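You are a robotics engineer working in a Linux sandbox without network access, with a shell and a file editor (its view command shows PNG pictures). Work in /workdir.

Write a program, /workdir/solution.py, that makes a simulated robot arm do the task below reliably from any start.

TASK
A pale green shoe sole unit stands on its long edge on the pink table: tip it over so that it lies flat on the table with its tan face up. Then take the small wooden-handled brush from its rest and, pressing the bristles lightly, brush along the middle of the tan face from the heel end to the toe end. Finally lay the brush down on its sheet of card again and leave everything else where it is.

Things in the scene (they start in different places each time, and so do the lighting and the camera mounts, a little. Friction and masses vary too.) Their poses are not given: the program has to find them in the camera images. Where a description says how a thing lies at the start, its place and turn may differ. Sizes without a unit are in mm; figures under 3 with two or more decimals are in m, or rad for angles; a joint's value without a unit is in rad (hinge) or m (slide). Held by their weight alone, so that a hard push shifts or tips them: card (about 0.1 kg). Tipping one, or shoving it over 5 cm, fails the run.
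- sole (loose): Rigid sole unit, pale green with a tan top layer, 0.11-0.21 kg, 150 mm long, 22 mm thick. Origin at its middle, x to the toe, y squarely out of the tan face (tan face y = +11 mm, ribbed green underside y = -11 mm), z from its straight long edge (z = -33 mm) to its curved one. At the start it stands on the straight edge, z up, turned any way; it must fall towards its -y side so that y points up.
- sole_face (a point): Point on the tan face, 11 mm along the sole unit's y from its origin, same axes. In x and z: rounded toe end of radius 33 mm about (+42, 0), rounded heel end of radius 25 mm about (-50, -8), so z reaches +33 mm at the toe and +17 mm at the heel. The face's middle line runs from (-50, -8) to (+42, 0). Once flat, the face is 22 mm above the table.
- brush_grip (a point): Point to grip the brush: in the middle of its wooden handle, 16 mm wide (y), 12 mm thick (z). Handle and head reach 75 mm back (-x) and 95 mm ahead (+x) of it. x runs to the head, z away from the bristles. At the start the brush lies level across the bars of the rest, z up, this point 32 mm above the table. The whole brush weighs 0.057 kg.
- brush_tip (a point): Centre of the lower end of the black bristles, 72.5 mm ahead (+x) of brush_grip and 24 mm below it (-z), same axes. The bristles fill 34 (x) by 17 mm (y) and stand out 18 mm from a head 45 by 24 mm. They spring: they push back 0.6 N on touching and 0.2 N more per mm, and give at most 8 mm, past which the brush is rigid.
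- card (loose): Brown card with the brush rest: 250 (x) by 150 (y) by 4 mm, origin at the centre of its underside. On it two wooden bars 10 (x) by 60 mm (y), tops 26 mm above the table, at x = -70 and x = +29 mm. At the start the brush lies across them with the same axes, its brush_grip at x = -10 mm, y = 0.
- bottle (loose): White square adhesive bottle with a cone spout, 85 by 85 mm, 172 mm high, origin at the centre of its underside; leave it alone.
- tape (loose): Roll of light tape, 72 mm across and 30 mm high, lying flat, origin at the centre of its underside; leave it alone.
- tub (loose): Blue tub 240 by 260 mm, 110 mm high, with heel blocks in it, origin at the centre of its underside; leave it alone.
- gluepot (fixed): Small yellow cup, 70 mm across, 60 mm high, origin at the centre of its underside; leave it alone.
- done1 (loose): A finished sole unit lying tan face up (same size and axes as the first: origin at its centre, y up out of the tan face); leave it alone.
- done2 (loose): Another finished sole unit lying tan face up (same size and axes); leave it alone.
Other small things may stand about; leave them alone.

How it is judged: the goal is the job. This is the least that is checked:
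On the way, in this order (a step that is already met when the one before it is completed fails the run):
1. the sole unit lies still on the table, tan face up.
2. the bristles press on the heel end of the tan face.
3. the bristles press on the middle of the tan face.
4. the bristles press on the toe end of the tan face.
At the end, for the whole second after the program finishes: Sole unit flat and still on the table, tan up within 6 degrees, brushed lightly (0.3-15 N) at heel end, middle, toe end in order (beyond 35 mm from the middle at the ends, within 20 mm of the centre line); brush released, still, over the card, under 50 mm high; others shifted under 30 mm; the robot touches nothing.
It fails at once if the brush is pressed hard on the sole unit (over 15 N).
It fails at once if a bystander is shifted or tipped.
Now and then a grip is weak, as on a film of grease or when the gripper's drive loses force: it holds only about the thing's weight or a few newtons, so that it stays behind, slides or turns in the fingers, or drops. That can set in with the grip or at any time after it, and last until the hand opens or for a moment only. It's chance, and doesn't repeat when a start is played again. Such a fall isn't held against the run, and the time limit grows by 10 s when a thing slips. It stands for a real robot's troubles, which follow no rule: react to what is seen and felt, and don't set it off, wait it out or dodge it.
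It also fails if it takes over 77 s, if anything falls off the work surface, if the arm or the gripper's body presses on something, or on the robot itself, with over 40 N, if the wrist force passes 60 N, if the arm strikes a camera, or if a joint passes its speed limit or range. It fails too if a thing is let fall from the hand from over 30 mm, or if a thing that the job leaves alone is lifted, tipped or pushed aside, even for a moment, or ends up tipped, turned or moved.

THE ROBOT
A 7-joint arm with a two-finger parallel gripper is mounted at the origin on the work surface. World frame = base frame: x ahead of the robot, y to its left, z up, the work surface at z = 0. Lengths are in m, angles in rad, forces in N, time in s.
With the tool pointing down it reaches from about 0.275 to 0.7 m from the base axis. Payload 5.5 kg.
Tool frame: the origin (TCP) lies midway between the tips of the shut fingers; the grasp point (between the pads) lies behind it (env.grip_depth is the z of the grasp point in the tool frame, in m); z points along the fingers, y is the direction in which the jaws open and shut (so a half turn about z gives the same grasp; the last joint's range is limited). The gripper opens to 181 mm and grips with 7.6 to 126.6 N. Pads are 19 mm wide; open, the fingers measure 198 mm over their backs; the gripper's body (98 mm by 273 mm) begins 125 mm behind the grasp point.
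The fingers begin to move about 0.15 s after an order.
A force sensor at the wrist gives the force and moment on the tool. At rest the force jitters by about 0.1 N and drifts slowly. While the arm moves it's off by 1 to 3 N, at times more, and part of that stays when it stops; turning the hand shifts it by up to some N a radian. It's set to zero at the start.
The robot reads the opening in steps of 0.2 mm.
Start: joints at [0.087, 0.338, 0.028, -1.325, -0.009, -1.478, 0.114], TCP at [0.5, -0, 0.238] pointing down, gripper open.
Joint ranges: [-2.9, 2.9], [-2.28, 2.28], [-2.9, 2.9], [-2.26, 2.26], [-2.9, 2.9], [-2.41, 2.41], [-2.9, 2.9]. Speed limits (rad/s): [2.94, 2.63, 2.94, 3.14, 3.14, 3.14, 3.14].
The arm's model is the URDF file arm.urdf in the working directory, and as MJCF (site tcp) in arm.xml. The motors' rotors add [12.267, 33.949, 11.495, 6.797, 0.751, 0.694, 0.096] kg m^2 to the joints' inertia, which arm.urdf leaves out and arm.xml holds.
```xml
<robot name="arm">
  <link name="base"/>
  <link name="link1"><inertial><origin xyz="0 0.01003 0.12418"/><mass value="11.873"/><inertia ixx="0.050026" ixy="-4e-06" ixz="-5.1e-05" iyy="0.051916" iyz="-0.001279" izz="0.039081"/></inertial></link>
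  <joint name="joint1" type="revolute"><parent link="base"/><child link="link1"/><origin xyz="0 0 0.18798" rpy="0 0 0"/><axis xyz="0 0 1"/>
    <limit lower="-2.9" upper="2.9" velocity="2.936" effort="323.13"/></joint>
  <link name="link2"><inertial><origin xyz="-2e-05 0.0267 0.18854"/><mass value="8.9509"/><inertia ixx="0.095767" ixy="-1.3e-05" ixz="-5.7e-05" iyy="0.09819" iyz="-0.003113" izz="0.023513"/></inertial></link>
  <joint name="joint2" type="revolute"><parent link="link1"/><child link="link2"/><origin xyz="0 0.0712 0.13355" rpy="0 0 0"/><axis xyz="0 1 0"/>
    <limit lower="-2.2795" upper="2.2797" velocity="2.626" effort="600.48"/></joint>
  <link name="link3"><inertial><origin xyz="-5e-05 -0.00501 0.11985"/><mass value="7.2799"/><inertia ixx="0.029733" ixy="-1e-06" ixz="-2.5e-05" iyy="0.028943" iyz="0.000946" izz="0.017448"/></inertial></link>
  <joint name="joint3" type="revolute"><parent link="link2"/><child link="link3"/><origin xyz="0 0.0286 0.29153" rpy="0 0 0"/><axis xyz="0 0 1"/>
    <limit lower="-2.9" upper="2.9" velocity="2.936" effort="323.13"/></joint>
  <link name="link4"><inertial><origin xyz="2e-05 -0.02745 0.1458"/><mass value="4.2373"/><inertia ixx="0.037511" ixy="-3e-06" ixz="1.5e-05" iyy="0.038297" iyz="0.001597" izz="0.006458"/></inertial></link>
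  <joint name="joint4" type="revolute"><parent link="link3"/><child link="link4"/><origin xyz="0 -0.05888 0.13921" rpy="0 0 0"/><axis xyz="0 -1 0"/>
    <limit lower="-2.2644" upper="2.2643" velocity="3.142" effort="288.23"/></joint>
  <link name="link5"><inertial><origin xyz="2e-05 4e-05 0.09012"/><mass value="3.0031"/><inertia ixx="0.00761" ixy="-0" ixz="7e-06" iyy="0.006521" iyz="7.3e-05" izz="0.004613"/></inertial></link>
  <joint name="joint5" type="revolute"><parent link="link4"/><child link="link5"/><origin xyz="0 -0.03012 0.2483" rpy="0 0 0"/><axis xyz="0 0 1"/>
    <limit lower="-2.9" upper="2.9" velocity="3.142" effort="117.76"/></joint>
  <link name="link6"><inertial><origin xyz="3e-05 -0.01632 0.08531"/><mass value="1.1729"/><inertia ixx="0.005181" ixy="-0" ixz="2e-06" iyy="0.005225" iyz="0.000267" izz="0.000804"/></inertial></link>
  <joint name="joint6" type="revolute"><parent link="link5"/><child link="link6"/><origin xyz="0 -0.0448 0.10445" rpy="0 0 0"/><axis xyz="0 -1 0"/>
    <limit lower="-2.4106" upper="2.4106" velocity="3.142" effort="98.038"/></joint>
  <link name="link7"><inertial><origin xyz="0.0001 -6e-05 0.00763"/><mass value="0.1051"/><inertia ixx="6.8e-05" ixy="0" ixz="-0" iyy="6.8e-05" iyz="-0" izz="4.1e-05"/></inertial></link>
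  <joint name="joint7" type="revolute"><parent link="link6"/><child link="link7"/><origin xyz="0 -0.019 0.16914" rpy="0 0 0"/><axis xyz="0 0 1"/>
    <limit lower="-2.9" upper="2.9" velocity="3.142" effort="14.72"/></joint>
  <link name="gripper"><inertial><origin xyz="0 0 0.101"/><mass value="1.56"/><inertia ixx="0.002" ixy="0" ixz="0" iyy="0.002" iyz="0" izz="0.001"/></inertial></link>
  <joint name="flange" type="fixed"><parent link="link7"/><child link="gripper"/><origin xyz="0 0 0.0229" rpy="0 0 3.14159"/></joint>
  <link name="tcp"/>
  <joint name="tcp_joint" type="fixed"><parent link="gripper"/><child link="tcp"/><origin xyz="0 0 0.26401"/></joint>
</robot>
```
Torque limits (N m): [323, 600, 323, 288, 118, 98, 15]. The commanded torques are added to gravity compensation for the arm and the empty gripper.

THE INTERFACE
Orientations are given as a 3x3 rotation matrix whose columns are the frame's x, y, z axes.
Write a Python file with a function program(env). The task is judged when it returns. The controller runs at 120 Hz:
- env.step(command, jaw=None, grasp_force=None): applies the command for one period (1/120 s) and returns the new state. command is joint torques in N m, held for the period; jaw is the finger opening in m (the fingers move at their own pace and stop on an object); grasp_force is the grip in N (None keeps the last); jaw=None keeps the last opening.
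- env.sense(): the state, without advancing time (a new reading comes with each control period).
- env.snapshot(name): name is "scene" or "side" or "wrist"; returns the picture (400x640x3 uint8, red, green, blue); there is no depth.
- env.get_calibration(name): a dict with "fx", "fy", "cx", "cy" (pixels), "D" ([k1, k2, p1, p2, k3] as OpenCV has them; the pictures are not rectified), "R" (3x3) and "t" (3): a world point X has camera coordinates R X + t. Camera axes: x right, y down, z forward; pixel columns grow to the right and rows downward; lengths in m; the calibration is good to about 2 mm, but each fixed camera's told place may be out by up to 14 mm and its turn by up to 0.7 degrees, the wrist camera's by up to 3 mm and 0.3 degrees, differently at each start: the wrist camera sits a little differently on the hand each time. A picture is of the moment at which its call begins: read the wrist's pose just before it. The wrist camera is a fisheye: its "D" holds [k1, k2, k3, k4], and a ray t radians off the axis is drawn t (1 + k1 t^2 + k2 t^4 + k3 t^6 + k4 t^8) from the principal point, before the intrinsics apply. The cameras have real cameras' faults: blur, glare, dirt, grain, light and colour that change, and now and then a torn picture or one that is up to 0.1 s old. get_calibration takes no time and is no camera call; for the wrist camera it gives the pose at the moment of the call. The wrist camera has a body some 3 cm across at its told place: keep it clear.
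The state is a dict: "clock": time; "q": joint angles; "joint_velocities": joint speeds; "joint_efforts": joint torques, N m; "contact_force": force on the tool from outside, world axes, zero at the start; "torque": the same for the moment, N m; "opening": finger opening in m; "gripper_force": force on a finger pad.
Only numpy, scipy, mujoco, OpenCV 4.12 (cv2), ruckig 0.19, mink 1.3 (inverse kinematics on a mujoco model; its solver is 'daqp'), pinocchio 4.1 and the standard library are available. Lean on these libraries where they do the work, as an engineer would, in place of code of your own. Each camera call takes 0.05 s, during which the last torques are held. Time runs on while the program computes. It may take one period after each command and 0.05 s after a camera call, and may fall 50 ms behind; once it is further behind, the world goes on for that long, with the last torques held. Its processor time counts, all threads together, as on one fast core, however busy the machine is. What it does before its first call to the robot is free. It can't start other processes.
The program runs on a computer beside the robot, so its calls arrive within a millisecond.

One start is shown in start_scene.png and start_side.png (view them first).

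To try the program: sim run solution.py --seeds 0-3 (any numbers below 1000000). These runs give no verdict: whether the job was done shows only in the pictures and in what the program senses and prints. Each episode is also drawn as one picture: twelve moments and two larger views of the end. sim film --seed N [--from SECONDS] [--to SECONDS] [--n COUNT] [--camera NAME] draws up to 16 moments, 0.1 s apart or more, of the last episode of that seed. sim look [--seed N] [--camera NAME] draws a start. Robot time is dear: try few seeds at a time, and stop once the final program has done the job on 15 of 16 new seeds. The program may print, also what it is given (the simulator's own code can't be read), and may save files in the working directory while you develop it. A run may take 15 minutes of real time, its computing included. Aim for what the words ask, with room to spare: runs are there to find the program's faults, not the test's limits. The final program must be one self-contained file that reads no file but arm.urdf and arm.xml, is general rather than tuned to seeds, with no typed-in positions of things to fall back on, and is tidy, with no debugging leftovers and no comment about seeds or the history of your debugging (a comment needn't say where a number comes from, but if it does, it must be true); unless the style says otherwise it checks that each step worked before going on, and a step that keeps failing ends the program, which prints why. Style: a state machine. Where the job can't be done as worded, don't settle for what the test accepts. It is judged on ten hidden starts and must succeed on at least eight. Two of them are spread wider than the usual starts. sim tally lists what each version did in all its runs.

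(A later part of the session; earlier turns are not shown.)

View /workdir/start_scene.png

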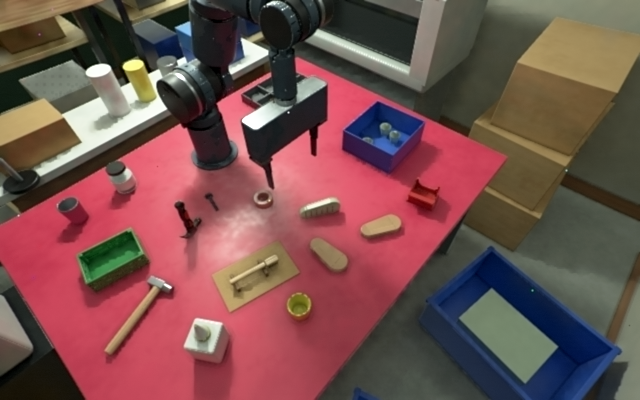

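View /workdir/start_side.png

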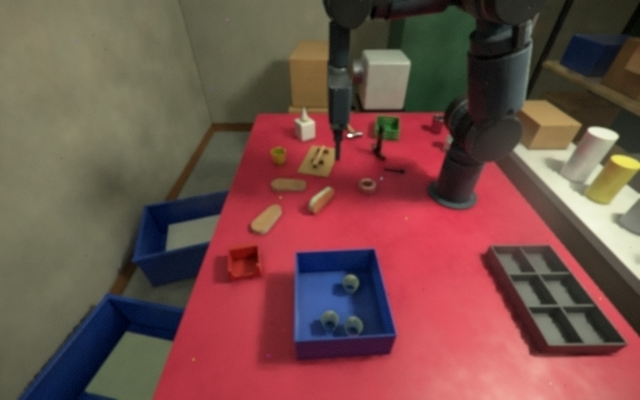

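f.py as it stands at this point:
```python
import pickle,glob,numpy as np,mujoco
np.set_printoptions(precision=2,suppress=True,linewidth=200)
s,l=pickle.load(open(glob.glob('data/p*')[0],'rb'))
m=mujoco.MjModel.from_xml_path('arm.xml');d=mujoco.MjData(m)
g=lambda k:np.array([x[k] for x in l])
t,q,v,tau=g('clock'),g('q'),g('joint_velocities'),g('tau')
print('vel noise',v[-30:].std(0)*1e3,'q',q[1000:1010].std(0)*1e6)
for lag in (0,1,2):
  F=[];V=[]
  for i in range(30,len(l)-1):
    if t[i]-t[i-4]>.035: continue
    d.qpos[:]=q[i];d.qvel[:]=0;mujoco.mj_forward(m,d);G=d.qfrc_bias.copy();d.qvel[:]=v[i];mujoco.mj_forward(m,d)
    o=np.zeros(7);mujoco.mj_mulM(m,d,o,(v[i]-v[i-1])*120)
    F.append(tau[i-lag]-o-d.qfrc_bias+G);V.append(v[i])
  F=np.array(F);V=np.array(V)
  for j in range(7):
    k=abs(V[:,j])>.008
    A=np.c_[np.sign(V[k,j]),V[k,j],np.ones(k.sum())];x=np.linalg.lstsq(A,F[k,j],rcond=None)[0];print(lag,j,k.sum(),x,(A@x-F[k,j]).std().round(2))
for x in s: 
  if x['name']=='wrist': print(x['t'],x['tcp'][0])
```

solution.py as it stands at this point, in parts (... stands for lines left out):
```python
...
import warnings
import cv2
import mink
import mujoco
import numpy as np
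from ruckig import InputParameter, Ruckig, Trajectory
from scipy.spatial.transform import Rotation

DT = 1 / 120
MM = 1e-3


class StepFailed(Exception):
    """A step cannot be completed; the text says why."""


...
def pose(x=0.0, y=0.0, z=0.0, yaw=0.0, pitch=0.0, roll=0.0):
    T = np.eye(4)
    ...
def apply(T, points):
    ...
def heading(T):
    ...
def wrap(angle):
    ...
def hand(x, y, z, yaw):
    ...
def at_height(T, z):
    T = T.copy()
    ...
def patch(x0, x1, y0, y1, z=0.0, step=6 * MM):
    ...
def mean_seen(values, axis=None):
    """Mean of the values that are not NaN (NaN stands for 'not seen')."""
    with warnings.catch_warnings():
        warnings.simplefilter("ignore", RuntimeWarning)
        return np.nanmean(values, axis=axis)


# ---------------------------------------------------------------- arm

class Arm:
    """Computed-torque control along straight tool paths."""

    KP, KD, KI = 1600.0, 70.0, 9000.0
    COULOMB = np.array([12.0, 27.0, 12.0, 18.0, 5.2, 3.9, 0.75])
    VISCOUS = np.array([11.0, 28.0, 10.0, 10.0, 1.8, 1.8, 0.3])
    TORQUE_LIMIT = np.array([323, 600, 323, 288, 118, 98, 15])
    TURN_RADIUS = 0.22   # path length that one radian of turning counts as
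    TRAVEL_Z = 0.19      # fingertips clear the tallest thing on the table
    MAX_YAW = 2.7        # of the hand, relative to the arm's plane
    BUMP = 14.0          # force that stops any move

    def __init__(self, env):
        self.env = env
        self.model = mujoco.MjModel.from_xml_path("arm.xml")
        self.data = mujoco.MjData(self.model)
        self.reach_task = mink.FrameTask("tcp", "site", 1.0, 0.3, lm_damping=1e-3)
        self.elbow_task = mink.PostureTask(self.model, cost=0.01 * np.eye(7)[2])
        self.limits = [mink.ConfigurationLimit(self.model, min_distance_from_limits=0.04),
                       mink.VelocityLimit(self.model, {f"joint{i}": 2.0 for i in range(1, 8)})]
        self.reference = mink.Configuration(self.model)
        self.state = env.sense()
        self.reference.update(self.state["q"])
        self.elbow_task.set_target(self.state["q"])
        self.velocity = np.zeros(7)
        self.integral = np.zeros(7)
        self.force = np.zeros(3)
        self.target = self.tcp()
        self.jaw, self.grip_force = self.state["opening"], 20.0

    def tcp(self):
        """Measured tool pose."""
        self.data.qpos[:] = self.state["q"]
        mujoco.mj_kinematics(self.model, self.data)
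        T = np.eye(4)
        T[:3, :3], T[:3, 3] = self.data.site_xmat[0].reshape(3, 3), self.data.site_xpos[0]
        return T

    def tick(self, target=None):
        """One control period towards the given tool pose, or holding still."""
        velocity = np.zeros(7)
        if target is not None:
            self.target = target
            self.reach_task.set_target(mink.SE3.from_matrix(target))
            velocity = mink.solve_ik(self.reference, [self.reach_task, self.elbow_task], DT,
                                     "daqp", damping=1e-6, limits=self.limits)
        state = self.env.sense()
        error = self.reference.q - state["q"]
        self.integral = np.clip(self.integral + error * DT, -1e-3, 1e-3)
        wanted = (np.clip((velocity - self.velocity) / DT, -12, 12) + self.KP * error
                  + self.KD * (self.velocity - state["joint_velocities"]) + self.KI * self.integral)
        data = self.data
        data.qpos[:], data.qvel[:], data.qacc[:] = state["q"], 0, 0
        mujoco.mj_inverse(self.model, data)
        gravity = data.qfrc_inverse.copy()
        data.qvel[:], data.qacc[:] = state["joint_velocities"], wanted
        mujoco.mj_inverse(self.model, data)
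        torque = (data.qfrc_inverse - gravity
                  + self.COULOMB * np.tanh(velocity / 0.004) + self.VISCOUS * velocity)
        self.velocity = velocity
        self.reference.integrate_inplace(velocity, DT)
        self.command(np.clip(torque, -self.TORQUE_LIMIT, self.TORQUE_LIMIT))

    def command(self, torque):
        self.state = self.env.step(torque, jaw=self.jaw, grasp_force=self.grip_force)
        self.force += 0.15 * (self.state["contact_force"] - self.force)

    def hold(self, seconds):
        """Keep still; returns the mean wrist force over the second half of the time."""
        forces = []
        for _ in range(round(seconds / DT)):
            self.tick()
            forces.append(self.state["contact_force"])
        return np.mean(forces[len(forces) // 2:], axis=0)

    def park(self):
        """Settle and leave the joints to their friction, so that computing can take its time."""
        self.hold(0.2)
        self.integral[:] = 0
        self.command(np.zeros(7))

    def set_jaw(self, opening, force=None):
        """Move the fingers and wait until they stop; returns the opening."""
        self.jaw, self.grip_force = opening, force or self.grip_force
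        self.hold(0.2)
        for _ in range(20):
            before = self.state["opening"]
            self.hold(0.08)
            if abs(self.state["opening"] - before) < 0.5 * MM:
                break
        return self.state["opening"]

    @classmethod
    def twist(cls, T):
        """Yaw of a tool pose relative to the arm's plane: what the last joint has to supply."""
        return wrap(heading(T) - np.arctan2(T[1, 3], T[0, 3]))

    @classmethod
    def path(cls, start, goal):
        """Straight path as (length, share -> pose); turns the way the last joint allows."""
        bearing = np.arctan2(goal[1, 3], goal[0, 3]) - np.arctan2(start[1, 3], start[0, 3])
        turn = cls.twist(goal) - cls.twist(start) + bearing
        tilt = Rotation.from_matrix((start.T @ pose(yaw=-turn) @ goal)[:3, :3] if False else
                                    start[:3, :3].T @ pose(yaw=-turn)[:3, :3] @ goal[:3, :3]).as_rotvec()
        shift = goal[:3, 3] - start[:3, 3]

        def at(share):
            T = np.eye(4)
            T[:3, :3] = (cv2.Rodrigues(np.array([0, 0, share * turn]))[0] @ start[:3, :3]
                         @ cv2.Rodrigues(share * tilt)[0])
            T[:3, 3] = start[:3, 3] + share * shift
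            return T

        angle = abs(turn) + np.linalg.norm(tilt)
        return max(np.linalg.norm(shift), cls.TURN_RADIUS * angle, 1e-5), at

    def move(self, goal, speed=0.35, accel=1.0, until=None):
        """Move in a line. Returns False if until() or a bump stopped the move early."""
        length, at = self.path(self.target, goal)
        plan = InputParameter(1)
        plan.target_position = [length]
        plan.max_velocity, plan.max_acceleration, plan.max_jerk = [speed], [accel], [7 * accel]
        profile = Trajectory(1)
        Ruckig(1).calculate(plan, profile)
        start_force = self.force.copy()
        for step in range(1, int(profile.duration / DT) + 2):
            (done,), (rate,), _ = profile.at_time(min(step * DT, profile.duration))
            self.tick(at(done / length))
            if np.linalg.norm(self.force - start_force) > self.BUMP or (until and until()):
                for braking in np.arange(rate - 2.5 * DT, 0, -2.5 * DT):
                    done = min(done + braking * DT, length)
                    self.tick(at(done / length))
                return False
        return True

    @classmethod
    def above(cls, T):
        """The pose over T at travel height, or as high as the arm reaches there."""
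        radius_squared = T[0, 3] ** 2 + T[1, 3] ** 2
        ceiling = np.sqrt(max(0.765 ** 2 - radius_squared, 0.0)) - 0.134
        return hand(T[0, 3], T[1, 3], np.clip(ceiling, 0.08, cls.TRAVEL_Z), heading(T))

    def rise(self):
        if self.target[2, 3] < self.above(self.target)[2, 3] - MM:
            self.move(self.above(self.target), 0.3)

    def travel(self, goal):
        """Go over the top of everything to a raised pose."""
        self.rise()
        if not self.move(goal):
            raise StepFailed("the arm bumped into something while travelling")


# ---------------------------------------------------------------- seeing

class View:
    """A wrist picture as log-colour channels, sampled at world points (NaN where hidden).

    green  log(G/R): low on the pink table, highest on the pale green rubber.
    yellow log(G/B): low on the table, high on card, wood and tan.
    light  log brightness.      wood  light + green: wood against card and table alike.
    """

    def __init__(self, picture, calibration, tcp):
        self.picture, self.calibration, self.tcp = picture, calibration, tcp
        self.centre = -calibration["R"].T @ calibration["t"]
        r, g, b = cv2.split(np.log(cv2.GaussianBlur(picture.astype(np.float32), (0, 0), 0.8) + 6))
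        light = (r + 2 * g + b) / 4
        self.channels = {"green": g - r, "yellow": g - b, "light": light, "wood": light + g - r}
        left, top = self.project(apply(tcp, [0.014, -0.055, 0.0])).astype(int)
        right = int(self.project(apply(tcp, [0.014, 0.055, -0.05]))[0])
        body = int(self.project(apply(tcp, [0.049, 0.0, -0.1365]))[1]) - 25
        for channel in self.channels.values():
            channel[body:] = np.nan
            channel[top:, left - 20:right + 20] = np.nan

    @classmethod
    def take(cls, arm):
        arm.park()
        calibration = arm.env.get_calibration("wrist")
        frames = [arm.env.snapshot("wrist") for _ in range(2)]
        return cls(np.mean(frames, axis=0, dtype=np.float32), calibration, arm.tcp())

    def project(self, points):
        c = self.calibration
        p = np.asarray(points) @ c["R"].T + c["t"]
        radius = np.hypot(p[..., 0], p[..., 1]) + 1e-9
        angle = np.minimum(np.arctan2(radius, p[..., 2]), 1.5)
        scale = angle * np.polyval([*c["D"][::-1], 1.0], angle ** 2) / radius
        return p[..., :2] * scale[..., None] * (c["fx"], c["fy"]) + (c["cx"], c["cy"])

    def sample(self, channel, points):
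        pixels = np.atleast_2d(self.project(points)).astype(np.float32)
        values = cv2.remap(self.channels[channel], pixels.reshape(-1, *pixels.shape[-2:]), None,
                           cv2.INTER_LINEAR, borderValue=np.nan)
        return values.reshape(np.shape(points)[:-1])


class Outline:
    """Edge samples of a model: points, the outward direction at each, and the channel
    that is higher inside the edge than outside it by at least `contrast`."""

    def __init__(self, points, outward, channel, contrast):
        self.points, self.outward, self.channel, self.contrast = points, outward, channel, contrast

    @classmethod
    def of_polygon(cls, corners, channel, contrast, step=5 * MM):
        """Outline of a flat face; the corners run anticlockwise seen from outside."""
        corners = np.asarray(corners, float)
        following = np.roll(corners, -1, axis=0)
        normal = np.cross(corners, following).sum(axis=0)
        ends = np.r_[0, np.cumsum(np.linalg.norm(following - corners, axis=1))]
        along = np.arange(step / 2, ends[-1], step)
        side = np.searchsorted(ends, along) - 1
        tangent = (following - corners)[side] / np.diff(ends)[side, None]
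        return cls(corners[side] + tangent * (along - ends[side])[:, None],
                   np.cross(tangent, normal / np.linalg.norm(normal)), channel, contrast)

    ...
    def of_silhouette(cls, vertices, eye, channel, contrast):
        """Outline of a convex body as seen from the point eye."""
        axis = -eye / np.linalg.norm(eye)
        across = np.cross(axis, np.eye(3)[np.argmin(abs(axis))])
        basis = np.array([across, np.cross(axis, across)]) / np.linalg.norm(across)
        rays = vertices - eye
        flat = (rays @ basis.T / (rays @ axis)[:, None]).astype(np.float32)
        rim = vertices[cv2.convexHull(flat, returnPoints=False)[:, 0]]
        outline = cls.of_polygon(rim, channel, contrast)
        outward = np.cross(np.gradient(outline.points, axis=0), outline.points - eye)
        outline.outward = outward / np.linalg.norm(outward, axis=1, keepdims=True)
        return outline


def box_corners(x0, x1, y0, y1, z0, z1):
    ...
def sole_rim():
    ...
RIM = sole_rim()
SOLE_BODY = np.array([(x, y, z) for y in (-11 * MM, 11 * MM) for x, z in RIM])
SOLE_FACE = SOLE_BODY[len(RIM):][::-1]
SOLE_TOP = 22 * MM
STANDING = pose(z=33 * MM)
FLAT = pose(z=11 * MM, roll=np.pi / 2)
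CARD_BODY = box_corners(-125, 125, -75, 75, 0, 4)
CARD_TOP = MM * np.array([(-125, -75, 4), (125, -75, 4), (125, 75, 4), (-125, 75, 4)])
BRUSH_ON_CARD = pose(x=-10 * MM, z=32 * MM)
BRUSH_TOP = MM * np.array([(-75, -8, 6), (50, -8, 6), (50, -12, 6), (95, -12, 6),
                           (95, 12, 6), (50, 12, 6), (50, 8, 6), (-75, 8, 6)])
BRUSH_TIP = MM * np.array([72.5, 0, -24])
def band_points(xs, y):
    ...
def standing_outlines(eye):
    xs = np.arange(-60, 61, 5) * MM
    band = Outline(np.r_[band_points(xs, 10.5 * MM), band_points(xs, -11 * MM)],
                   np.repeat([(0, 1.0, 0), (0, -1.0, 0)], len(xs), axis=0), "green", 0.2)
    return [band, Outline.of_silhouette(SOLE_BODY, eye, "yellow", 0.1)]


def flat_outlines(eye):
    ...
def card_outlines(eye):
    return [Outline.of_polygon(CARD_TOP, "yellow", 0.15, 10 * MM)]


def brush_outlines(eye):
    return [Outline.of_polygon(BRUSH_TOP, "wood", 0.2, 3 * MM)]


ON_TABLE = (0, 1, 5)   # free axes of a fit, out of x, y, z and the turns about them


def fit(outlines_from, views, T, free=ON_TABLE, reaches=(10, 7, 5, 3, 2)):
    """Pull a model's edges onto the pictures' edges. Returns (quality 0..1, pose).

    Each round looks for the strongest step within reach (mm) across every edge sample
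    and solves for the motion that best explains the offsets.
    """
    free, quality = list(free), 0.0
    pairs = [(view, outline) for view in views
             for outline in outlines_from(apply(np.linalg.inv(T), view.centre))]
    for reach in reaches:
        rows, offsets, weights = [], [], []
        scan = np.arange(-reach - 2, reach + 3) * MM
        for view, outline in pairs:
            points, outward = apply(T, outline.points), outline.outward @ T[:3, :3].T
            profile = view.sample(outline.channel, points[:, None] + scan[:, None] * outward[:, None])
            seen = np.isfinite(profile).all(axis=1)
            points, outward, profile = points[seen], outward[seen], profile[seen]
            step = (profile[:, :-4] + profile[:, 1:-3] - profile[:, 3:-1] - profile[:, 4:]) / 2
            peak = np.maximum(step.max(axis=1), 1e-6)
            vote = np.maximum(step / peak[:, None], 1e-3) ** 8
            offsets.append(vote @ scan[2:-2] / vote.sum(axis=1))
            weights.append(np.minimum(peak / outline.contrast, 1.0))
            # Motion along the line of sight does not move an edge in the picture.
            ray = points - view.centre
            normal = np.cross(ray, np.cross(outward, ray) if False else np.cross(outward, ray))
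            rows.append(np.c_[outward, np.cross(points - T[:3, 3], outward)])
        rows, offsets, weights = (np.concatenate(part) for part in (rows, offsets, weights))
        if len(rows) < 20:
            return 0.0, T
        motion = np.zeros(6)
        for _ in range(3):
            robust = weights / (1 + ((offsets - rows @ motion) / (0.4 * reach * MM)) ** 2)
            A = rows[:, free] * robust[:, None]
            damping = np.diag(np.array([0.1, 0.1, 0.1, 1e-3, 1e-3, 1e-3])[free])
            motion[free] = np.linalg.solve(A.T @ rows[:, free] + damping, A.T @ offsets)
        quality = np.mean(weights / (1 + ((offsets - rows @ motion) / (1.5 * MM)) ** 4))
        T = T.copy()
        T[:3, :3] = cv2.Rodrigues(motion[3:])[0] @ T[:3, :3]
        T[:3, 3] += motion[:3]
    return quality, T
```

```bash
cd /workdir; python3 - <<'E'
s=open('solution.py').read()
def rep(a,b):
    global s
    assert a in s,a
    s=s.replace(a,b)
rep('''Rotation.from_matrix((start.T @ pose(yaw=-turn) @ goal)[:3, :3] if False else
                                    start[:3, :3].T''','''Rotation.from_matrix(start[:3, :3].T''')
rep('''    """Edge samples of a model: points, the outward direction at each, and the channel
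    that is higher inside the edge than outside it by at least `contrast`."""

    def __init__(self, points, outward, channel, contrast):
        self.points, self.outward, self.channel, self.contrast = points, outward, channel, contrast
''','''    """Edge samples of a model: points, the directions along and out of the edge at each,
    and the channel that is higher inside the edge than outside, by about `contrast` or more."""

    def __init__(self, points, tangent, outward, channel, contrast):
        self.points, self.tangent, self.outward = points, tangent, outward
        self.channel, self.contrast = channel, contrast
''')
rep('''[:, None],
                   np.cross(tangent, normal''','''[:, None], tangent,
                   np.cross(tangent, normal''')
rep('''        outward = np.cross(np.gradient(outline.points, axis=0), outline.points - eye)
''','''        outward = np.cross(outline.tangent, outline.points - eye)
''')
rep('''    band = Outline(np.r_[band_points(xs, 10.5 * MM), band_points(xs, -11 * MM)],
                   np.repeat([(0, 1.0, 0), (0, -1.0, 0)], len(xs), axis=0), "green", 0.2)
    return [band, Outline.of_silhouette(SOLE_BODY, eye, "yellow", 0.1)]''','''    outward = np.repeat([(0, 1.0, 0), (0, -1.0, 0)], len(xs), axis=0)
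    band = Outline(np.r_[band_points(xs, 10.5 * MM), band_points(xs, -11 * MM)],
                   np.cross((0, 0, 1), outward), outward, "green", 0.2)
    return [band, Outline.of_silhouette(SOLE_BODY, eye, "yellow", 0.1)]''')
rep('''            # Motion along the line of sight does not move an edge in the picture.
            ray = points - view.centre
            normal = np.cross(ray, np.cross(outward, ray) if False else np.cross(outward, ray))
            rows.append(np.c_[outward, np.cross(points - T[:3, 3], outward)])
''','''            # Only motion out of the plane through the eye and the edge shows in the picture.
            normal = np.cross(outline.tangent[seen] @ T[:3, :3].T, points - view.centre)
            normal /= np.sum(normal * outward, axis=1, keepdims=True)
            rows.append(np.c_[normal, np.cross(points - T[:3, 3], normal)])
''')
s+='''

def best_fit(outlines_from, views, starts, **options):
    return max((fit(outlines_from, views, T, **options) for T in starts),
               key=lambda result: result[0], default=(0.0, None))


CELL = 4 * MM
GRID = np.stack(np.meshgrid(np.arange(0.1, 0.92, CELL), np.arange(-0.66, 0.66, CELL), 0.0,
                            indexing="ij"), axis=-1)[:, :, 0]
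RADIUS = np.hypot(GRID[..., 0], GRID[..., 1])
IN_REACH = (RADIUS > 0.26) & (RADIUS < 0.8)


def near(point, distance):
    return np.linalg.norm(GRID[..., :2] - point[:2], axis=-1) < distance


def scan_for_bars(views, channel, z, length, width, where, count):
    """Places (x, y, yaw) where a rectangle at height z stands out from both its sides."""
    layers = np.array([view.sample(channel, GRID + (0, 0, z)) for view in views])
    layers -= np.array([np.nanmedian(layer) for layer in layers])[:, None, None]
    plan = np.nan_to_num(np.fmin.reduce(layers))
    size = int((np.hypot(length, width) / 2 + 20 * MM) / CELL)
    dx, dy = np.mgrid[-size:size + 1, -size:size + 1] * CELL
    yaws = np.radians(np.arange(0, 180, 7.5))
    scores = []
    for yaw in yaws:
        along, across = dx * np.cos(yaw) + dy * np.sin(yaw), dy * np.cos(yaw) - dx * np.sin(yaw)
        beyond = np.maximum(abs(along) - length / 2, abs(across) - width / 2)
        inside, ring = beyond < -2 * MM, (beyond > 4 * MM) & (beyond < 16 * MM)
        sides = (ring & (across > 0), ring & (across < 0))
        scores.append(np.min([cv2.filter2D(plan, -1, inside / inside.sum() - side / side.sum())
                              for side in sides], axis=0))
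    score, which = np.where(where, np.max(scores, axis=0), -np.inf), np.argmax(scores, axis=0)
    found = []
    for _ in range(count):
        cell = np.unravel_index(np.argmax(score), score.shape)
        found.append((*GRID[cell][:2], yaws[which[cell]]))
        score[near(GRID[cell], 25 * MM)] = -np.inf
    return found


def both_ways(places):
    return [pose(x, y, yaw=yaw + turn) for x, y, yaw in places for turn in (0, np.pi)]


def tan_side_evidence(views, sole):
    """Positive if the side of a standing sole unit that its pose calls tan is the yellower one."""
    face = np.array([(x, 0, z) for x in range(-40, 50, 4) for z in (-18, -10, -2)]) * MM
    evidence = 0.0
    for view in views:
        eye = apply(np.linalg.inv(sole), view.centre)
        slant = eye[1] / eye[2]
        if abs(slant) > 0.15:
            side = mean_seen(view.sample("yellow", apply(sole, face + (0, np.sign(slant) * 11 * MM, 0))))
            band = mean_seen(view.sample("yellow", apply(sole, band_points(face[:, 0], 0.0))))
            evidence += np.nan_to_num(np.clip(slant, -0.4, 0.4) * (side - band))
    return evidence


def find_card(views, where=IN_REACH):
    """The card's pose, its x axis pointing either way."""
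    places = scan_for_bars(views, "yellow", 4 * MM, 0.25, 0.15, where, 2)
    return best_fit(card_outlines, views, [pose(x, y, yaw=yaw) for x, y, yaw in places],
                    reaches=(14, 10, 6, 3, 2))


def find_standing_sole(views, where=IN_REACH):
    places = scan_for_bars(views, "green", 56 * MM, 0.135, 22 * MM, where, 3)
    return best_fit(standing_outlines, views, [T @ STANDING for T in both_ways(places)])


def find_flat_sole(views, where):
    places = scan_for_bars(views, "green", SOLE_TOP, 0.14, 54 * MM, where, 2)
    return best_fit(flat_outlines, views, [T @ pose(y=-4 * MM) @ FLAT for T in both_ways(places)])
'''
open('solution.py','w').write(s)
E
cat > dv.py <<'E'
import pickle,glob,numpy as np,cv2,time
import solution as S
from solution import *
np.set_printoptions(precision=3,suppress=True,linewidth=200)
def crop(v,of,T,r=70,z=3):
    im=cv2.resize(np.clip(v.picture[...,::-1],0,255).astype('u1'),None,fx=z,fy=z,interpolation=cv2.INTER_CUBIC)
    for o,c in zip(of(apply(np.linalg.inv(T),v.centre)),[(255,0,0),(0,255,0),(0,255,255)]):
        for p in v.project(apply(T,o.points)): cv2.circle(im,tuple(((p+.5)*z).astype(int)),1,c,-1)
    c=v.project(T[:3,3]); return cv2.getRectSubPix(im,(2*r*z,2*r*z),tuple(float(x) for x in c*z))
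def ps(T): return '(%.1f %.1f %.1f %.1f)'%(*T[:3,3]*1e3,np.degrees(heading(T)))
E
cat > f.py <<'E'
from dv import *
s,l=pickle.load(open(glob.glob('data/p*')[0],'rb'))
V=[]
for x in s:
    if x['name']=='wrist':
        T=np.eye(4);T[:3,3],T[:3,:3]=x['tcp'];V.append(View(x['im'],x['cal'],T))
W=V[1:4]
t=time.process_time();q,c=find_card(W);print(q,ps(c),time.process_time()-t)
t=time.process_time();q,so=find_standing_sole(W);print(q,ps(so),time.process_time()-t,tan_side_evidence(W,so))
q,s2=fit(standing_outlines,W,so@pose(yaw=np.pi));print(q,ps(s2))
for a in (0,np.pi):
    q,b=fit(brush_outlines,W+V[5:6],c@pose(yaw=a)@BRUSH_ON_CARD,reaches=(4,3,2));print(q,ps(b),ps(c@pose(yaw=a)@BRUSH_ON_CARD))
    if a==0 or q>q0: B=b;q0=q
cv2.imwrite('m.png',np.vstack([np.hstack([crop(v,f,T) for v in VV]) for f,T,VV in((card_outlines,c,W),(standing_outlines,so,W),(brush_outlines,B,W[:2]+V[5:6]))]))
E
python3 f.py
```

View /workdir/m.png

```text
0.7283147902963091 (515.9 239.6 0.0 77.0) 1.519078442
0.7880302030449396 (527.6 -159.9 33.0 143.1) 1.360856054 0.006929940288272185
0.5391490285059036 (526.0 -158.5 33.0 -36.8)
0.859373133415795 (513.1 229.4 32.0 76.9) (513.6 229.9 32.0 77.0)
0.5938182920289893 (517.7 248.8 32.0 -104.0) (518.2 249.4 32.0 -103.0)
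```

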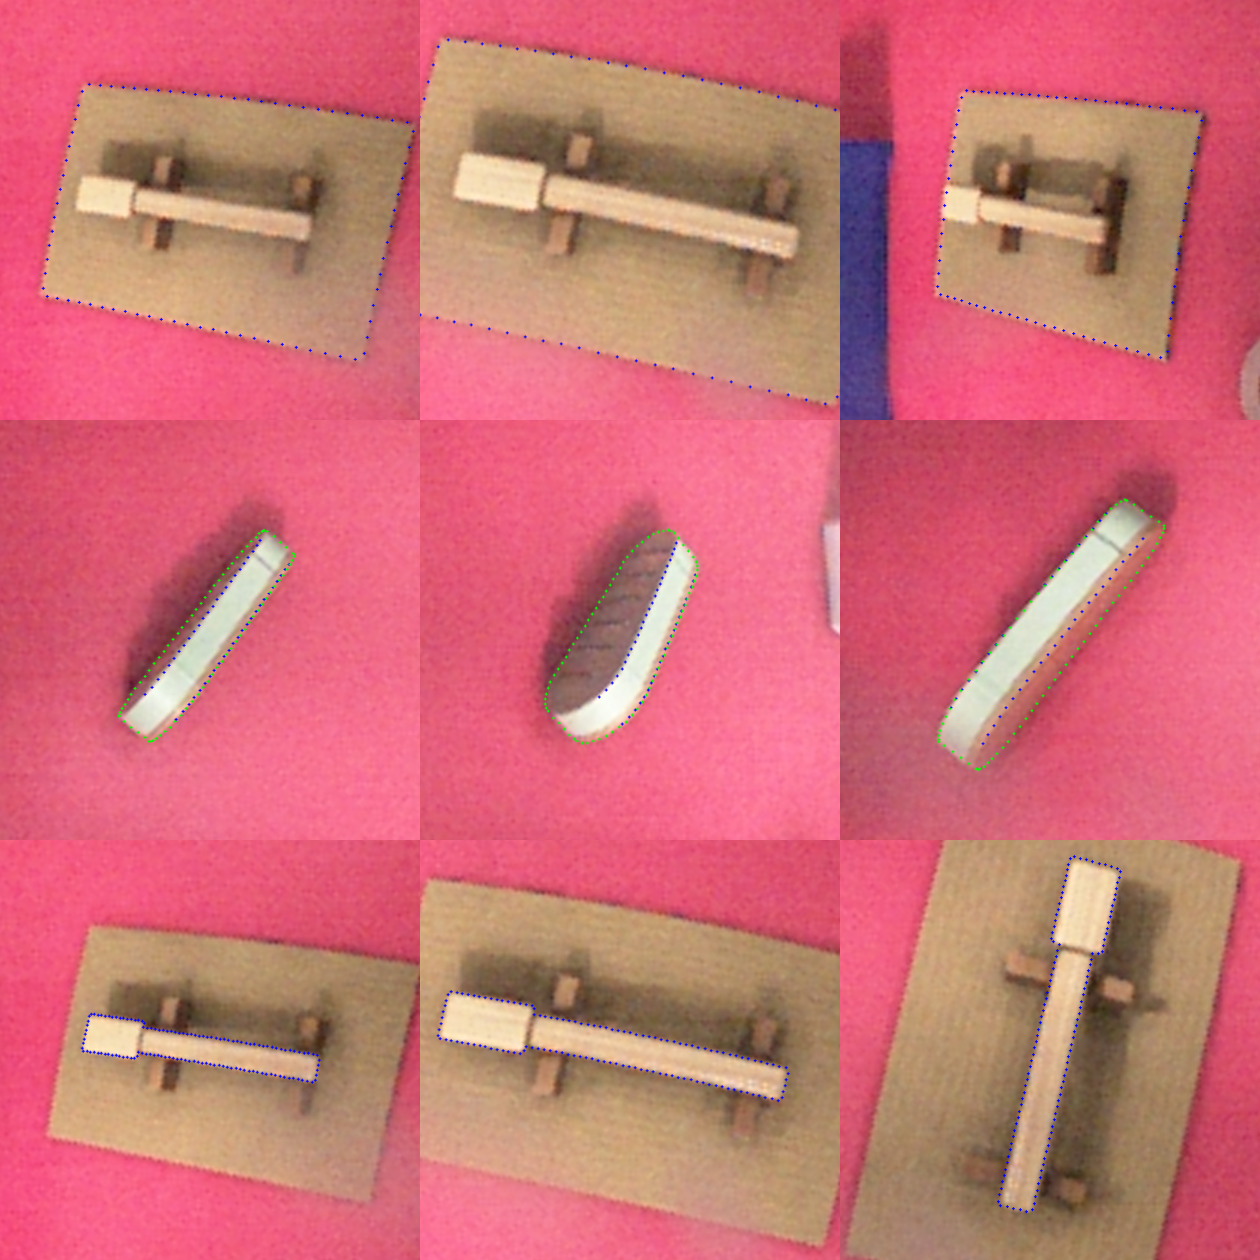

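```bash
cd /workdir; python3 - <<'E'
s=open('solution.py').read()
def rep(a,b):
    global s
    assert a in s,a
    s=s.replace(a,b)
rep('''    layers = np.array([view.sample(channel, GRID + (0, 0, z)) for view in views])
    layers -= np.array([np.nanmedian(layer) for layer in layers])[:, None, None]
    plan = np.nan_to_num(np.fmin.reduce(layers))
    size = int((np.hypot(length, width) / 2 + 20 * MM) / CELL)
    dx, dy = np.mgrid[-size:size + 1, -size:size + 1] * CELL
''','''    stride = 2 if width > 0.04 else 1
    size = int((np.hypot(length, width) / 2 + 16 * MM) / (stride * CELL))
    window = tuple(slice(max(index.min() - size * stride, 0), index.max() + size * stride, stride)
                   for index in np.nonzero(where))
    grid, where = GRID[window], where[window]
    layers = [view.sample(channel, grid + (0, 0, z)) for view in views]
    layers = [layer - np.nanmedian(layer) for layer in layers if np.isfinite(layer).any()]
    plan = np.nan_to_num(np.fmin.reduce(layers))
    dx, dy = np.mgrid[-size:size + 1, -size:size + 1] * stride * CELL
''')
rep('''        scores.append(np.min([cv2.filter2D(plan, -1, inside / inside.sum() - side / side.sum())
                              for side in sides], axis=0))''','''        kernels = [np.float32(inside / inside.sum() - side / side.sum()) for side in sides]
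        scores.append(np.minimum(*(cv2.filter2D(plan, -1, kernel) for kernel in kernels)))''')
rep('''        found.append((*GRID[cell][:2], yaws[which[cell]]))
        score[near(GRID[cell], 25 * MM)] = -np.inf''','''        found.append((*grid[cell][:2], yaws[which[cell]]))
        score[np.linalg.norm(grid - grid[cell], axis=-1) < 25 * MM] = -np.inf''')
rep('''ON_TABLE = (0, 1, 5)   # free axes of a fit, out of x, y, z and the turns about them
''','''# Free axes of a fit, out of: along the heading, across it, up, roll, pitch, yaw.
ON_TABLE = (0, 1, 5)
IN_FINGERS = (0, 1, 4)
''')
rep('''    free, quality = list(free), 0.0
''','''    free, quality, axes = list(free), 0.0, pose(yaw=heading(T))[:3, :3]
''')
rep("np.c_[normal, np.cross(points - T[:3, 3], normal)]","np.c_[normal @ axes, np.cross(points - T[:3, 3], normal) @ axes]")
rep('''cv2.Rodrigues(motion[3:])[0] @ T[:3, :3]
        T[:3, 3] += motion[:3]''','''cv2.Rodrigues(axes @ motion[3:])[0] @ T[:3, :3]
        T[:3, 3] += axes @ motion[:3]''')
rep("DT = 1 / 120\n","cv2.setNumThreads(1)\n\nDT = 1 / 120\n")
s+='''

def face_greenness(views, points):
    return mean_seen([np.nanmedian(values) if np.isfinite(values).any() else np.nan
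                      for values in (view.sample("green", points) for view in views)])


class FloorMap:
    """Where bystanders may be: the places that no view shows as bare table."""

    TALL = 0.15   # things that reach this height can meet the gripper's body

    def __init__(self):
        self.seen = np.zeros((2, *RADIUS.shape), bool)
        self.free = np.zeros((2, *RADIUS.shape), bool)
        self.distance = None

    @staticmethod
    def not_table(view):
        """Glare only fades the table's colour towards white, and does so smoothly."""
        green, yellow = (cv2.GaussianBlur(view.channels[name], (0, 0), 1.0) for name in ("green", "yellow"))
        table_green, table_yellow = (np.nanmedian(view.sample(name, GRID[IN_REACH][::20]))
                                     for name in ("green", "yellow"))
        fade = np.nan_to_num(1 - green / table_green)
        off_hue = np.nan_to_num(yellow - table_yellow * (1 - np.clip(fade, 0, 1)))
        bump = cv2.morphologyEx(fade, cv2.MORPH_TOPHAT, np.ones((75, 75), np.uint8))
        mask = ((bump > 0.3) | (fade > 0.8) | (abs(off_hue) > 0.22)).astype(np.uint8)
        mask = cv2.morphologyEx(mask, cv2.MORPH_OPEN, np.ones((2, 2), np.uint8))
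        mask = cv2.morphologyEx(mask, cv2.MORPH_CLOSE, np.ones((7, 7), np.uint8))
        return np.where(np.isfinite(green), mask, np.nan).astype(np.float32)

    def add(self, views, own_things):
        """Take in views; own_things are corner points of the job's things, which hide the table."""
        for view in views:
            mask = self.not_table(view)
            hidden = np.zeros(mask.shape, np.uint8)
            for corners in own_things:
                cv2.fillConvexPoly(hidden, cv2.convexHull(np.int32(view.project(corners).round())), 1)
            mask[cv2.dilate(hidden, np.ones((11, 11), np.uint8)) > 0] = np.nan
            view.channels["thing"] = mask
            for level, z in enumerate((0.0, self.TALL)):
                thing = view.sample("thing", GRID + (0, 0, z))
                self.seen[level] |= np.isfinite(thing)
                self.free[level] |= thing < 0.5
        blocked = self.seen & ~self.free
        blocked[0] |= RADIUS < 0.14
        blocked[1] &= cv2.dilate(blocked[0].astype(np.uint8), np.ones((3, 3), np.uint8)) > 0
        self.distance = [CELL * cv2.distanceTransform((~layer).astype(np.uint8), cv2.DIST_L2, 5)
                         for layer in blocked]

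    def clearance(self, points, tall=False):
        """Least distance of the points (last but one axis) from any bystander."""
        cells = np.rint((points[..., :2] - GRID[0, 0, :2]) / CELL).astype(int)
        cells = np.clip(cells, 0, np.array(RADIUS.shape) - 1)
        return self.distance[tall][cells[..., 0], cells[..., 1]].min(axis=-1)


# ---------------------------------------------------------------- the job

GOOD_FIT = 0.5
JAW_READY = 48 * MM
GRIPPER_BODY = patch(-0.049, 0.049, -0.137, 0.137, step=15 * MM)

# In the standing sole unit's frame: the unit itself, and the room that tipping it takes.
SOLE_FOOTPRINT = patch(-0.075, 0.075, -0.011, 0.011)
TIPPING_ROOM = np.r_[patch(-0.075, 0.075, -0.083, 0.011), patch(-0.03, 0.04, 0.011, 0.045)]
TIPPING_MARGIN = 16 * MM

# The fingers hold the handle a little ahead of its middle, close to the brush's centre of mass.
HOLD_X = 15 * MM
BRUSH_FOOTPRINT = np.r_[patch(-0.075, 0.095, -0.012, 0.012, step=12 * MM),
                        patch(0.005, 0.025, -0.03, 0.03, step=12 * MM)]
STROKE_ENDS = MM * np.array([(-56, 11, -8.5), (56, 11, 1.2)])   # on the tan face's middle line
CARRY_LOW, CARRY_HIGH = 36 * MM, 130 * MM                       # heights of the bristle tips
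PRESS_DEPTH = 3 * MM


class Job:
    """The state machine. Each state is a method that returns the next state, or None when done."""

    MAX_VISITS = 4

    def __init__(self, env):
        self.arm = Arm(env)
        self.floor = FloorMap()
        self.grasp = pose(x=HOLD_X, z=env.grip_depth, roll=np.pi)   # tool in the brush's frame
        self.sole = self.card = self.brush = None
        self.in_hand = None          # brush in the tool's frame
        self.rubber_green = None     # colour of the sole unit's green rubber
        self.brushed = False

    def run(self):
        state, visits = self.survey, {}
        try:
            while state:
                name = state.__name__
                visits[name] = visits.get(name, 0) + 1
                if visits[name] > self.MAX_VISITS + 2 * (state == self.inspect_sole):
                    raise StepFailed(f"{name} was tried {visits[name] - 1} times without success")
                self.say(name)
                state = state()
            self.say("done")
        except StepFailed as failure:
            self.say(f"giving up: {failure}")
        self.arm.rise()
        self.arm.park()

    def say(self, text):
        print(f"{self.arm.env.sense()['clock']:5.1f} s  {text}")

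    # -- helpers

    def look_at(self, T, yaw, sideways=(0.0,)):
        """Views of the place T from travel height, from these sideways offsets."""
        stands = []
        for offset in sideways:
            stand = hand(*apply(pose(*T[:3, 3], yaw), [-0.1, offset, 0]), yaw)
            radius = np.hypot(*stand[:2, 3])
            stand[:2, 3] *= np.clip(radius, 0.34, 0.66) / radius
            stands.append(Arm.above(stand))
        if np.linalg.norm((stands[-1] - self.arm.target)[:2, 3]) < np.linalg.norm((stands[0] - self.arm.target)[:2, 3]):
            stands.reverse()
        views = []
        for stand in stands:
            self.arm.travel(stand)
            views.append(View.take(self.arm))
        return views

    def easier_yaw(self, T, yaw):
        """Of yaw and its opposite, the one that the hand reaches more easily at the place T."""
        def effort(candidate):
            twist = Arm.twist(pose(*T[:3, 3], candidate))
            return abs(twist - Arm.twist(self.arm.target)) + 0.5 * abs(twist) + 10 * (abs(twist) > 2.3)
        return min(yaw, yaw + np.pi, key=effort)

    def descend(self, goal):
        """Come down on a pose from above. False if something is in the way."""
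        self.arm.travel(Arm.above(goal))
        return (self.arm.move(at_height(goal, goal[2, 3] + 0.04), 0.3)
                and self.arm.move(goal, 0.07, 0.5))

    def own_things(self, sole):
        brush = box_corners(-75, 95, -12, 12, -24, 10)
        return [apply(sole, SOLE_BODY), apply(self.card, CARD_BODY), apply(self.card @ BRUSH_ON_CARD, brush)]

    # -- finding things

    def survey(self):
        self.arm.jaw = JAW_READY
        views = []
        for y in (0.24, 0.0, -0.24):
            self.arm.travel(hand(0.37, y, 0.33, 0.0))
            views.append(View.take(self.arm))
        card_quality, card = find_card(views)
        sole_quality, sole = find_standing_sole(views)
        self.say(f"card fits {card_quality:.2f}, standing sole unit {sole_quality:.2f}")
        if min(card_quality, sole_quality) < 0.35:
            return self.survey
        self.card = max(card, card @ pose(yaw=np.pi), key=lambda T: fit(
            brush_outlines, views, T @ BRUSH_ON_CARD, reaches=(4, 3, 2))[0])
        self.sole, self.brush = sole, self.card @ BRUSH_ON_CARD
        self.floor.add(views, self.own_things(sole))
        return self.inspect_sole

    def inspect_sole(self):
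        """See the standing sole unit from both sides: its exact pose, and which side is tan."""
        yaw = self.easier_yaw(self.sole, heading(self.sole))
        views = self.look_at(self.sole, yaw, (-0.13, 0.13))
        quality, sole = find_standing_sole(views, near(self.sole[:3, 3], 0.06))
        if quality < 0.4:
            return self.check_sole
        other_quality, other = fit(standing_outlines, views, sole @ pose(yaw=np.pi))
        tan = tan_side_evidence(views, sole)
        self.say(f"fits {quality:.2f}, turned round {other_quality:.2f}, tan side {tan:+.3f}")
        self.sole = sole if quality - other_quality + 2 * tan > 0 else other
        self.rubber_green = face_greenness(views, apply(self.sole, band_points(np.arange(-40, 50, 4) * MM, -2 * MM)))
        self.floor.add(views, self.own_things(self.sole))
        room = self.room_to_tip(self.sole)
        self.say(f"room to fall {room / MM:.0f} mm")
        return self.tip_sole if room >= TIPPING_MARGIN else self.make_room

    # -- tipping

    def clearance_with_card(self, points):
        on_card = apply(np.linalg.inv(self.card), points)
        outside = np.maximum(abs(on_card[..., :2]) - (0.125, 0.075), 0)
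        return np.minimum(self.floor.clearance(points), np.linalg.norm(outside, axis=-1).min(axis=-1))

    def room_to_tip(self, sole):
        return self.clearance_with_card(apply(sole, TIPPING_ROOM))

    def make_room(self):
        """Move the sole unit, upright and just off the table, to the nearest place where it can fall."""
        grip = self.sole @ pose(x=4 * MM, z=-3 * MM)
        tool = hand(*grip[:3, 3], self.easier_yaw(grip, heading(grip)))
        sole_in_tool = np.linalg.inv(tool) @ self.sole
        footprint = apply(sole_in_tool, SOLE_FOOTPRINT)
        path_margin = min(self.clearance_with_card(apply(tool, footprint)) - CELL, 10 * MM)
        shifts = np.arange(-0.16, 0.161, 0.02)
        moves = [(dx, dy, turn) for dx in shifts for dy in shifts for turn in np.radians(range(-90, 91, 30))]
        for dx, dy, turn in sorted(moves, key=lambda m: np.hypot(m[0], m[1]) + 0.05 * abs(m[2])):
            goal = hand(tool[0, 3] + dx, tool[1, 3] + dy, tool[2, 3], heading(tool) + turn)
            if (not 0.38 < np.hypot(*goal[:2, 3]) < 0.68 or abs(Arm.twist(goal)) > Arm.MAX_YAW
                    or self.room_to_tip(goal @ sole_in_tool) < TIPPING_MARGIN + 12 * MM):
                continue
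            at = Arm.path(tool, goal)[1]
            swept = np.concatenate([apply(at(share), footprint) for share in np.linspace(0, 1, 20)])
            if self.clearance_with_card(swept) > path_margin:
                break
        else:
            raise StepFailed("there is no free place to tip the sole unit")
        if self.descend(tool) and abs(self.arm.set_jaw(0.0, 25.0) - 22 * MM) < 5 * MM:
            lifted = tool[2, 3] + 3 * MM
            self.arm.move(at_height(tool, lifted), 0.05)
            self.arm.move(at_height(goal, lifted), 0.1, 0.4, until=self.hand_empty)
            self.arm.move(at_height(self.arm.target, tool[2, 3] + 0.5 * MM), 0.02)
            self.sole = self.arm.target @ sole_in_tool
            self.sole[2, 3] = STANDING[2, 3]
        self.arm.set_jaw(JAW_READY)
        return self.inspect_sole

    def tip_sole(self):
        """Push high on the tan face with both fingertips, rising with the face as it leans."""
        yaw = self.easier_yaw(self.sole, heading(self.sole) + np.pi / 2)
        start, end = (hand(*apply(self.sole, MM * np.array(point)), yaw)
                      for point in ((10, 34, 7), (10, -12, 21)))
        self.arm.jaw = 26 * MM
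        if self.descend(start):
            self.arm.move(end, 0.045, 0.4)
            self.arm.hold(0.3)
        self.arm.jaw = JAW_READY
        self.sole = self.sole @ pose(y=-44 * MM)
        return self.check_sole

    def check_sole(self):
        """Confirm that the sole unit lies flat with its tan face up, and measure where."""
        views = self.look_at(self.sole, heading(self.arm.target), (-0.05, 0.05))
        quality, sole = find_flat_sole(views, near(self.sole[:3, 3], 0.055))
        if quality < GOOD_FIT:
            quality, sole = find_standing_sole(views, near(self.sole[:3, 3], 0.15))
            if quality < 0.4:
                return self.check_sole
            self.sole = sole
            return self.inspect_sole
        face = apply(sole, [(x * MM, 11 * MM, z * MM) for x in range(-50, 51, 5) for z in (-15, -5, 5)])
        tanness = self.rubber_green - face_greenness(views, face)
        self.say(f"flat sole unit fits {quality:.2f}, redder than its rubber by {tanness:.2f}")
        if tanness < 0.03:
            raise StepFailed("the sole unit lies with its green side up")
        self.sole = sole
        self.floor.add(views, self.own_things(sole))
        return self.find_brush

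    # -- brushing

    def hand_empty(self):
        return self.arm.state["opening"] < 7 * MM

    def find_brush(self):
        rest = self.card @ BRUSH_ON_CARD
        views = self.look_at(rest, heading(rest))
        card_quality, card = fit(card_outlines, views, self.card)
        if card_quality > GOOD_FIT:
            self.card = card
        quality, brush = fit(brush_outlines, views, self.card @ BRUSH_ON_CARD, reaches=(7, 5, 3, 2))
        self.say(f"brush on its rest fits {quality:.2f}")
        if quality < GOOD_FIT:
            raise StepFailed("brush lost")
        self.brush = brush
        return None if self.brushed else self.pick_brush

    def tool_for_tip(self, tip, yaw):
        """Tool pose that puts the held brush's bristle tips at a point."""
        tool = hand(0, 0, 0, yaw)
        tool[:3, 3] = tip - apply(tool @ self.in_hand, BRUSH_TIP)
        return tool

    def tip_position(self):
        return apply(self.arm.target @ self.in_hand, BRUSH_TIP)

    def raise_tip(self, height, speed=0.1):
        tool = self.arm.target
        return self.arm.move(at_height(tool, tool[2, 3] + height - self.tip_position()[2]), speed, 0.5,
                             until=self.hand_empty)

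    def brush_sits_well(self, view):
        """Look at the held brush; notes how far it has slid, and tells whether it is still level."""
        if self.hand_empty():
            return False
        nominal = np.linalg.inv(self.grasp)
        starts = [view.tcp @ pose(z=self.arm.env.grip_depth, pitch=pitch) @ pose(z=-self.arm.env.grip_depth)
                  @ nominal @ pose(x=slide) for pitch in (0, -0.4, 0.4) for slide in (0, -0.012, 0.012)]
        quality, brush = best_fit(brush_outlines, [view], starts, free=IN_FINGERS, reaches=(6, 4, 3, 2))
        offset = np.linalg.inv(view.tcp @ nominal) @ brush
        droop = -np.arcsin(offset[2, 0])
        self.say(f"held brush fits {quality:.2f}, slid {offset[0, 3] / MM:+.1f} mm, droops {np.degrees(droop):+.0f} deg")
        if quality < 0.4 or abs(droop) > 0.22:
            return False
        self.in_hand = nominal @ pose(x=offset[0, 3])
        return abs(offset[0, 3]) < 12 * MM

    def pick_brush(self):
        tool = self.brush @ self.grasp
        if not self.descend(tool) or abs(self.arm.set_jaw(0.0, 30.0) - 16 * MM) > 3 * MM:
            self.arm.set_jaw(JAW_READY)
            return self.find_brush
        self.in_hand = np.linalg.inv(self.grasp)
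        self.raise_tip(CARRY_LOW)
        if not self.brush_sits_well(View.take(self.arm)):
            return self.put_back
        return self.put_back if self.brushed else self.carry

    def swept_clearance(self, start, goal):
        at = Arm.path(start, goal)[1]
        tools = np.array([at(share) for share in np.linspace(0, 1, 25)])

        def swept(points):
            return (points @ tools[:, :3, :3].transpose(0, 2, 1) + tools[:, None, :3, 3]).reshape(-1, 3)

        return min(self.floor.clearance(swept(apply(self.in_hand, BRUSH_FOOTPRINT))),
                   self.floor.clearance(swept(GRIPPER_BODY), tall=True))

    def carry_to(self, goal):
        """Carry the brush to a tool pose, as low as the way allows, so that a drop does no harm."""
        lift = 0.0 if self.swept_clearance(self.arm.target, goal) > 10 * MM else CARRY_HIGH - CARRY_LOW
        z = goal[2, 3] + lift
        return all(self.arm.move(waypoint, 0.22, 0.6, until=self.hand_empty)
                   for waypoint in (at_height(self.arm.target, z), at_height(goal, z), goal))

    def carry(self):
        """Choose how to turn the brush for the stroke, and take it to the heel."""
        ends = apply(self.sole, STROKE_ENDS)
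        ends[:, 2] = CARRY_LOW

        def cost(yaw):
            heel, toe = (self.tool_for_tip(end, yaw) for end in ends)
            radii = [np.hypot(*T[:2, 3]) for T in (heel, toe)]
            return (abs(Arm.twist(heel) - Arm.twist(self.arm.target))
                    + 100 * (max(abs(Arm.twist(heel)), abs(Arm.twist(toe))) > Arm.MAX_YAW - 0.2)
                    + 200 * max(0.37 - min(radii), max(radii) - 0.69, 0)
                    + 400 * max(35 * MM - self.swept_clearance(heel, toe), 0)
                    + 100 * max(25 * MM - self.swept_clearance(self.arm.target, heel), 0))

        self.arm.park()
        yaw = min(heading(self.arm.target) + np.radians(range(0, 360, 15)), key=cost)
        if self.carry_to(self.tool_for_tip(ends[0], yaw)) and self.brush_sits_well(View.take(self.arm)):
            return self.stroke
        return self.put_back

    def stroke(self):
        """Feel for the face at the heel, sink the bristles in a little and draw them to the toe."""
        arm, yaw = self.arm, heading(self.arm.target)
        heel, toe = apply(self.sole, STROKE_ENDS)
        arm.move(self.tool_for_tip(heel + (0, 0, 7 * MM), yaw), 0.05, 0.3)
        unloaded = arm.hold(0.35)[2]

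        def pressing(force):
            return lambda: arm.force[2] - unloaded > force or self.hand_empty()

        touched = not arm.move(self.tool_for_tip(heel - (0, 0, 7 * MM), yaw), 0.008, 0.1, until=pressing(0.5))
        level = self.tip_position()[2] - PRESS_DEPTH
        heel_force = toe_force = 0.0
        if touched and not self.hand_empty():
            arm.move(at_height(arm.target, arm.target[2, 3] - PRESS_DEPTH), 0.01, 0.1, until=pressing(4.0))
            heel_force = arm.hold(0.3)[2] - unloaded
        if heel_force > 0.6 and arm.move(self.tool_for_tip([*toe[:2], level], yaw), 0.05, 0.15,
                                         until=pressing(6.0)):
            loaded = arm.hold(0.3)[2]
            self.raise_tip(level + 9 * MM, 0.025)
            toe_force = loaded - arm.hold(0.3)[2]
        self.raise_tip(CARRY_LOW)
        view = View.take(arm)
        self.brush_sits_well(view)
        quality, sole = fit(flat_outlines, [view], self.sole)
        moved = np.linalg.norm(sole[:2, 3] - self.sole[:2, 3])
        self.say(f"tips at {level / MM:.1f} mm, {heel_force:.1f} N at the heel, {toe_force:.1f} N at the toe, "
                 f"sole moved {moved / MM:.0f} mm ({quality:.2f})")
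        self.brushed = min(heel_force, toe_force) > 0.6 and not self.hand_empty()
        return self.put_back

    def put_back(self):
        """Lay the brush on its rest and let go."""
        arm = self.arm
        rest = self.card @ BRUSH_ON_CARD @ np.linalg.inv(self.in_hand)
        if not self.hand_empty() and self.carry_to(at_height(rest, rest[2, 3] + CARRY_LOW - 8 * MM)):
            unloaded = arm.hold(0.2)[2]
            arm.move(at_height(rest, rest[2, 3] + 6 * MM), 0.05, 0.3, until=lambda: arm.force[2] - unloaded > 8)
            arm.move(at_height(rest, rest[2, 3] - MM), 0.012, 0.2, until=lambda: arm.force[2] - unloaded > 3)
        self.brush = arm.target @ self.in_hand
        arm.set_jaw(JAW_READY)
        return self.find_brush


def program(env):
    Job(env).run()
'''
open('solution.py','w').write(s)
E
cat > hook.py <<'E'

# ---- development recording
import pickle, time, hashlib
_V=[];_L=[];_S=[]
_take=View.take.__func__
def _t(cls,arm):
    v=_take(cls,arm); _V.append((v.picture.astype('u1'),v.calibration,v.tcp,arm.state['clock'],_S[-1][1] if _S else '')); return v
View.take=classmethod(_t)
_cmd=Arm.command
def _c(self,tau):
    _cmd(self,tau); s=self.state
    _L.append(np.r_[s['clock'],s['contact_force'],s['torque'],s['opening'],s['gripper_force'],self.tcp()[:3,3],self.target[:3,3],s['q']])
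Arm.command=_c
_say=Job.say
def _s(self,t):
    _say(self,t); _S.append((self.arm.state['clock'],t,self.sole,self.card,self.brush))
Job.say=_s
def program(env):
    j=Job(env); name='data/r%d.pkl'%(time.time()*100%1e8); print(name)
    try: j.run()
    finally: pickle.dump(dict(V=_V,L=np.array(_L),S=_S,floor=j.floor.distance),open(name,'wb'))
E
cat > go.sh <<'E'
cat solution.py hook.py $2 > dev.py; sim run dev.py --seeds $1 | tee -a runs.log
E
sh go.sh 6
```

```text
seed 6: ran (55.89 s, 2.03 s of it while the program computed)
  peaks (forces smoothed over 0.04 s; joint_speed as a share of its limit): {'wrist_N': 1.84, 'joint_speed': 0.51}
  printed:
    data/r21961562.pkl
      0.0 s  survey
      5.2 s  card fits 0.77, standing sole unit 0.77
      5.2 s  inspect_sole
      8.1 s  fits 0.78, turned round 0.51, tan side +0.015
      8.1 s  room to fall 103 mm
      8.1 s  tip_sole
     12.9 s  check_sole
     16.3 s  inspect_sole
     19.7 s  fits 0.80, turned round 0.51, tan side +0.014
     19.7 s  room to fall 82 mm
     19.7 s  tip_sole
     24.5 s  check_sole
     27.8 s  inspect_sole
     31.2 s  fits 0.81, turned round 0.53, tan side +0.016
     31.2 s  room to fall 63 mm
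     31.2 s  tip_sole
     36.0 s  check_sole
     39.6 s  inspect_sole
     43.0 s  fits 0.81, turned round 0.52, tan side +0.014
     43.0 s  room to fall 45 mm
     43.0 s  tip_sole
     47.9 s  check_sole
     51.0 s  inspect_sole
     54.4 s  fits 0.81, turned round 0.53, tan side +0.007
     54.4 s  room to fall 26 mm
     54.4 s  giving up: tip_sole was tried 4 times without success
seed 6 drawn, picture: /workdir/pics/film_2_6.png
1 run
```

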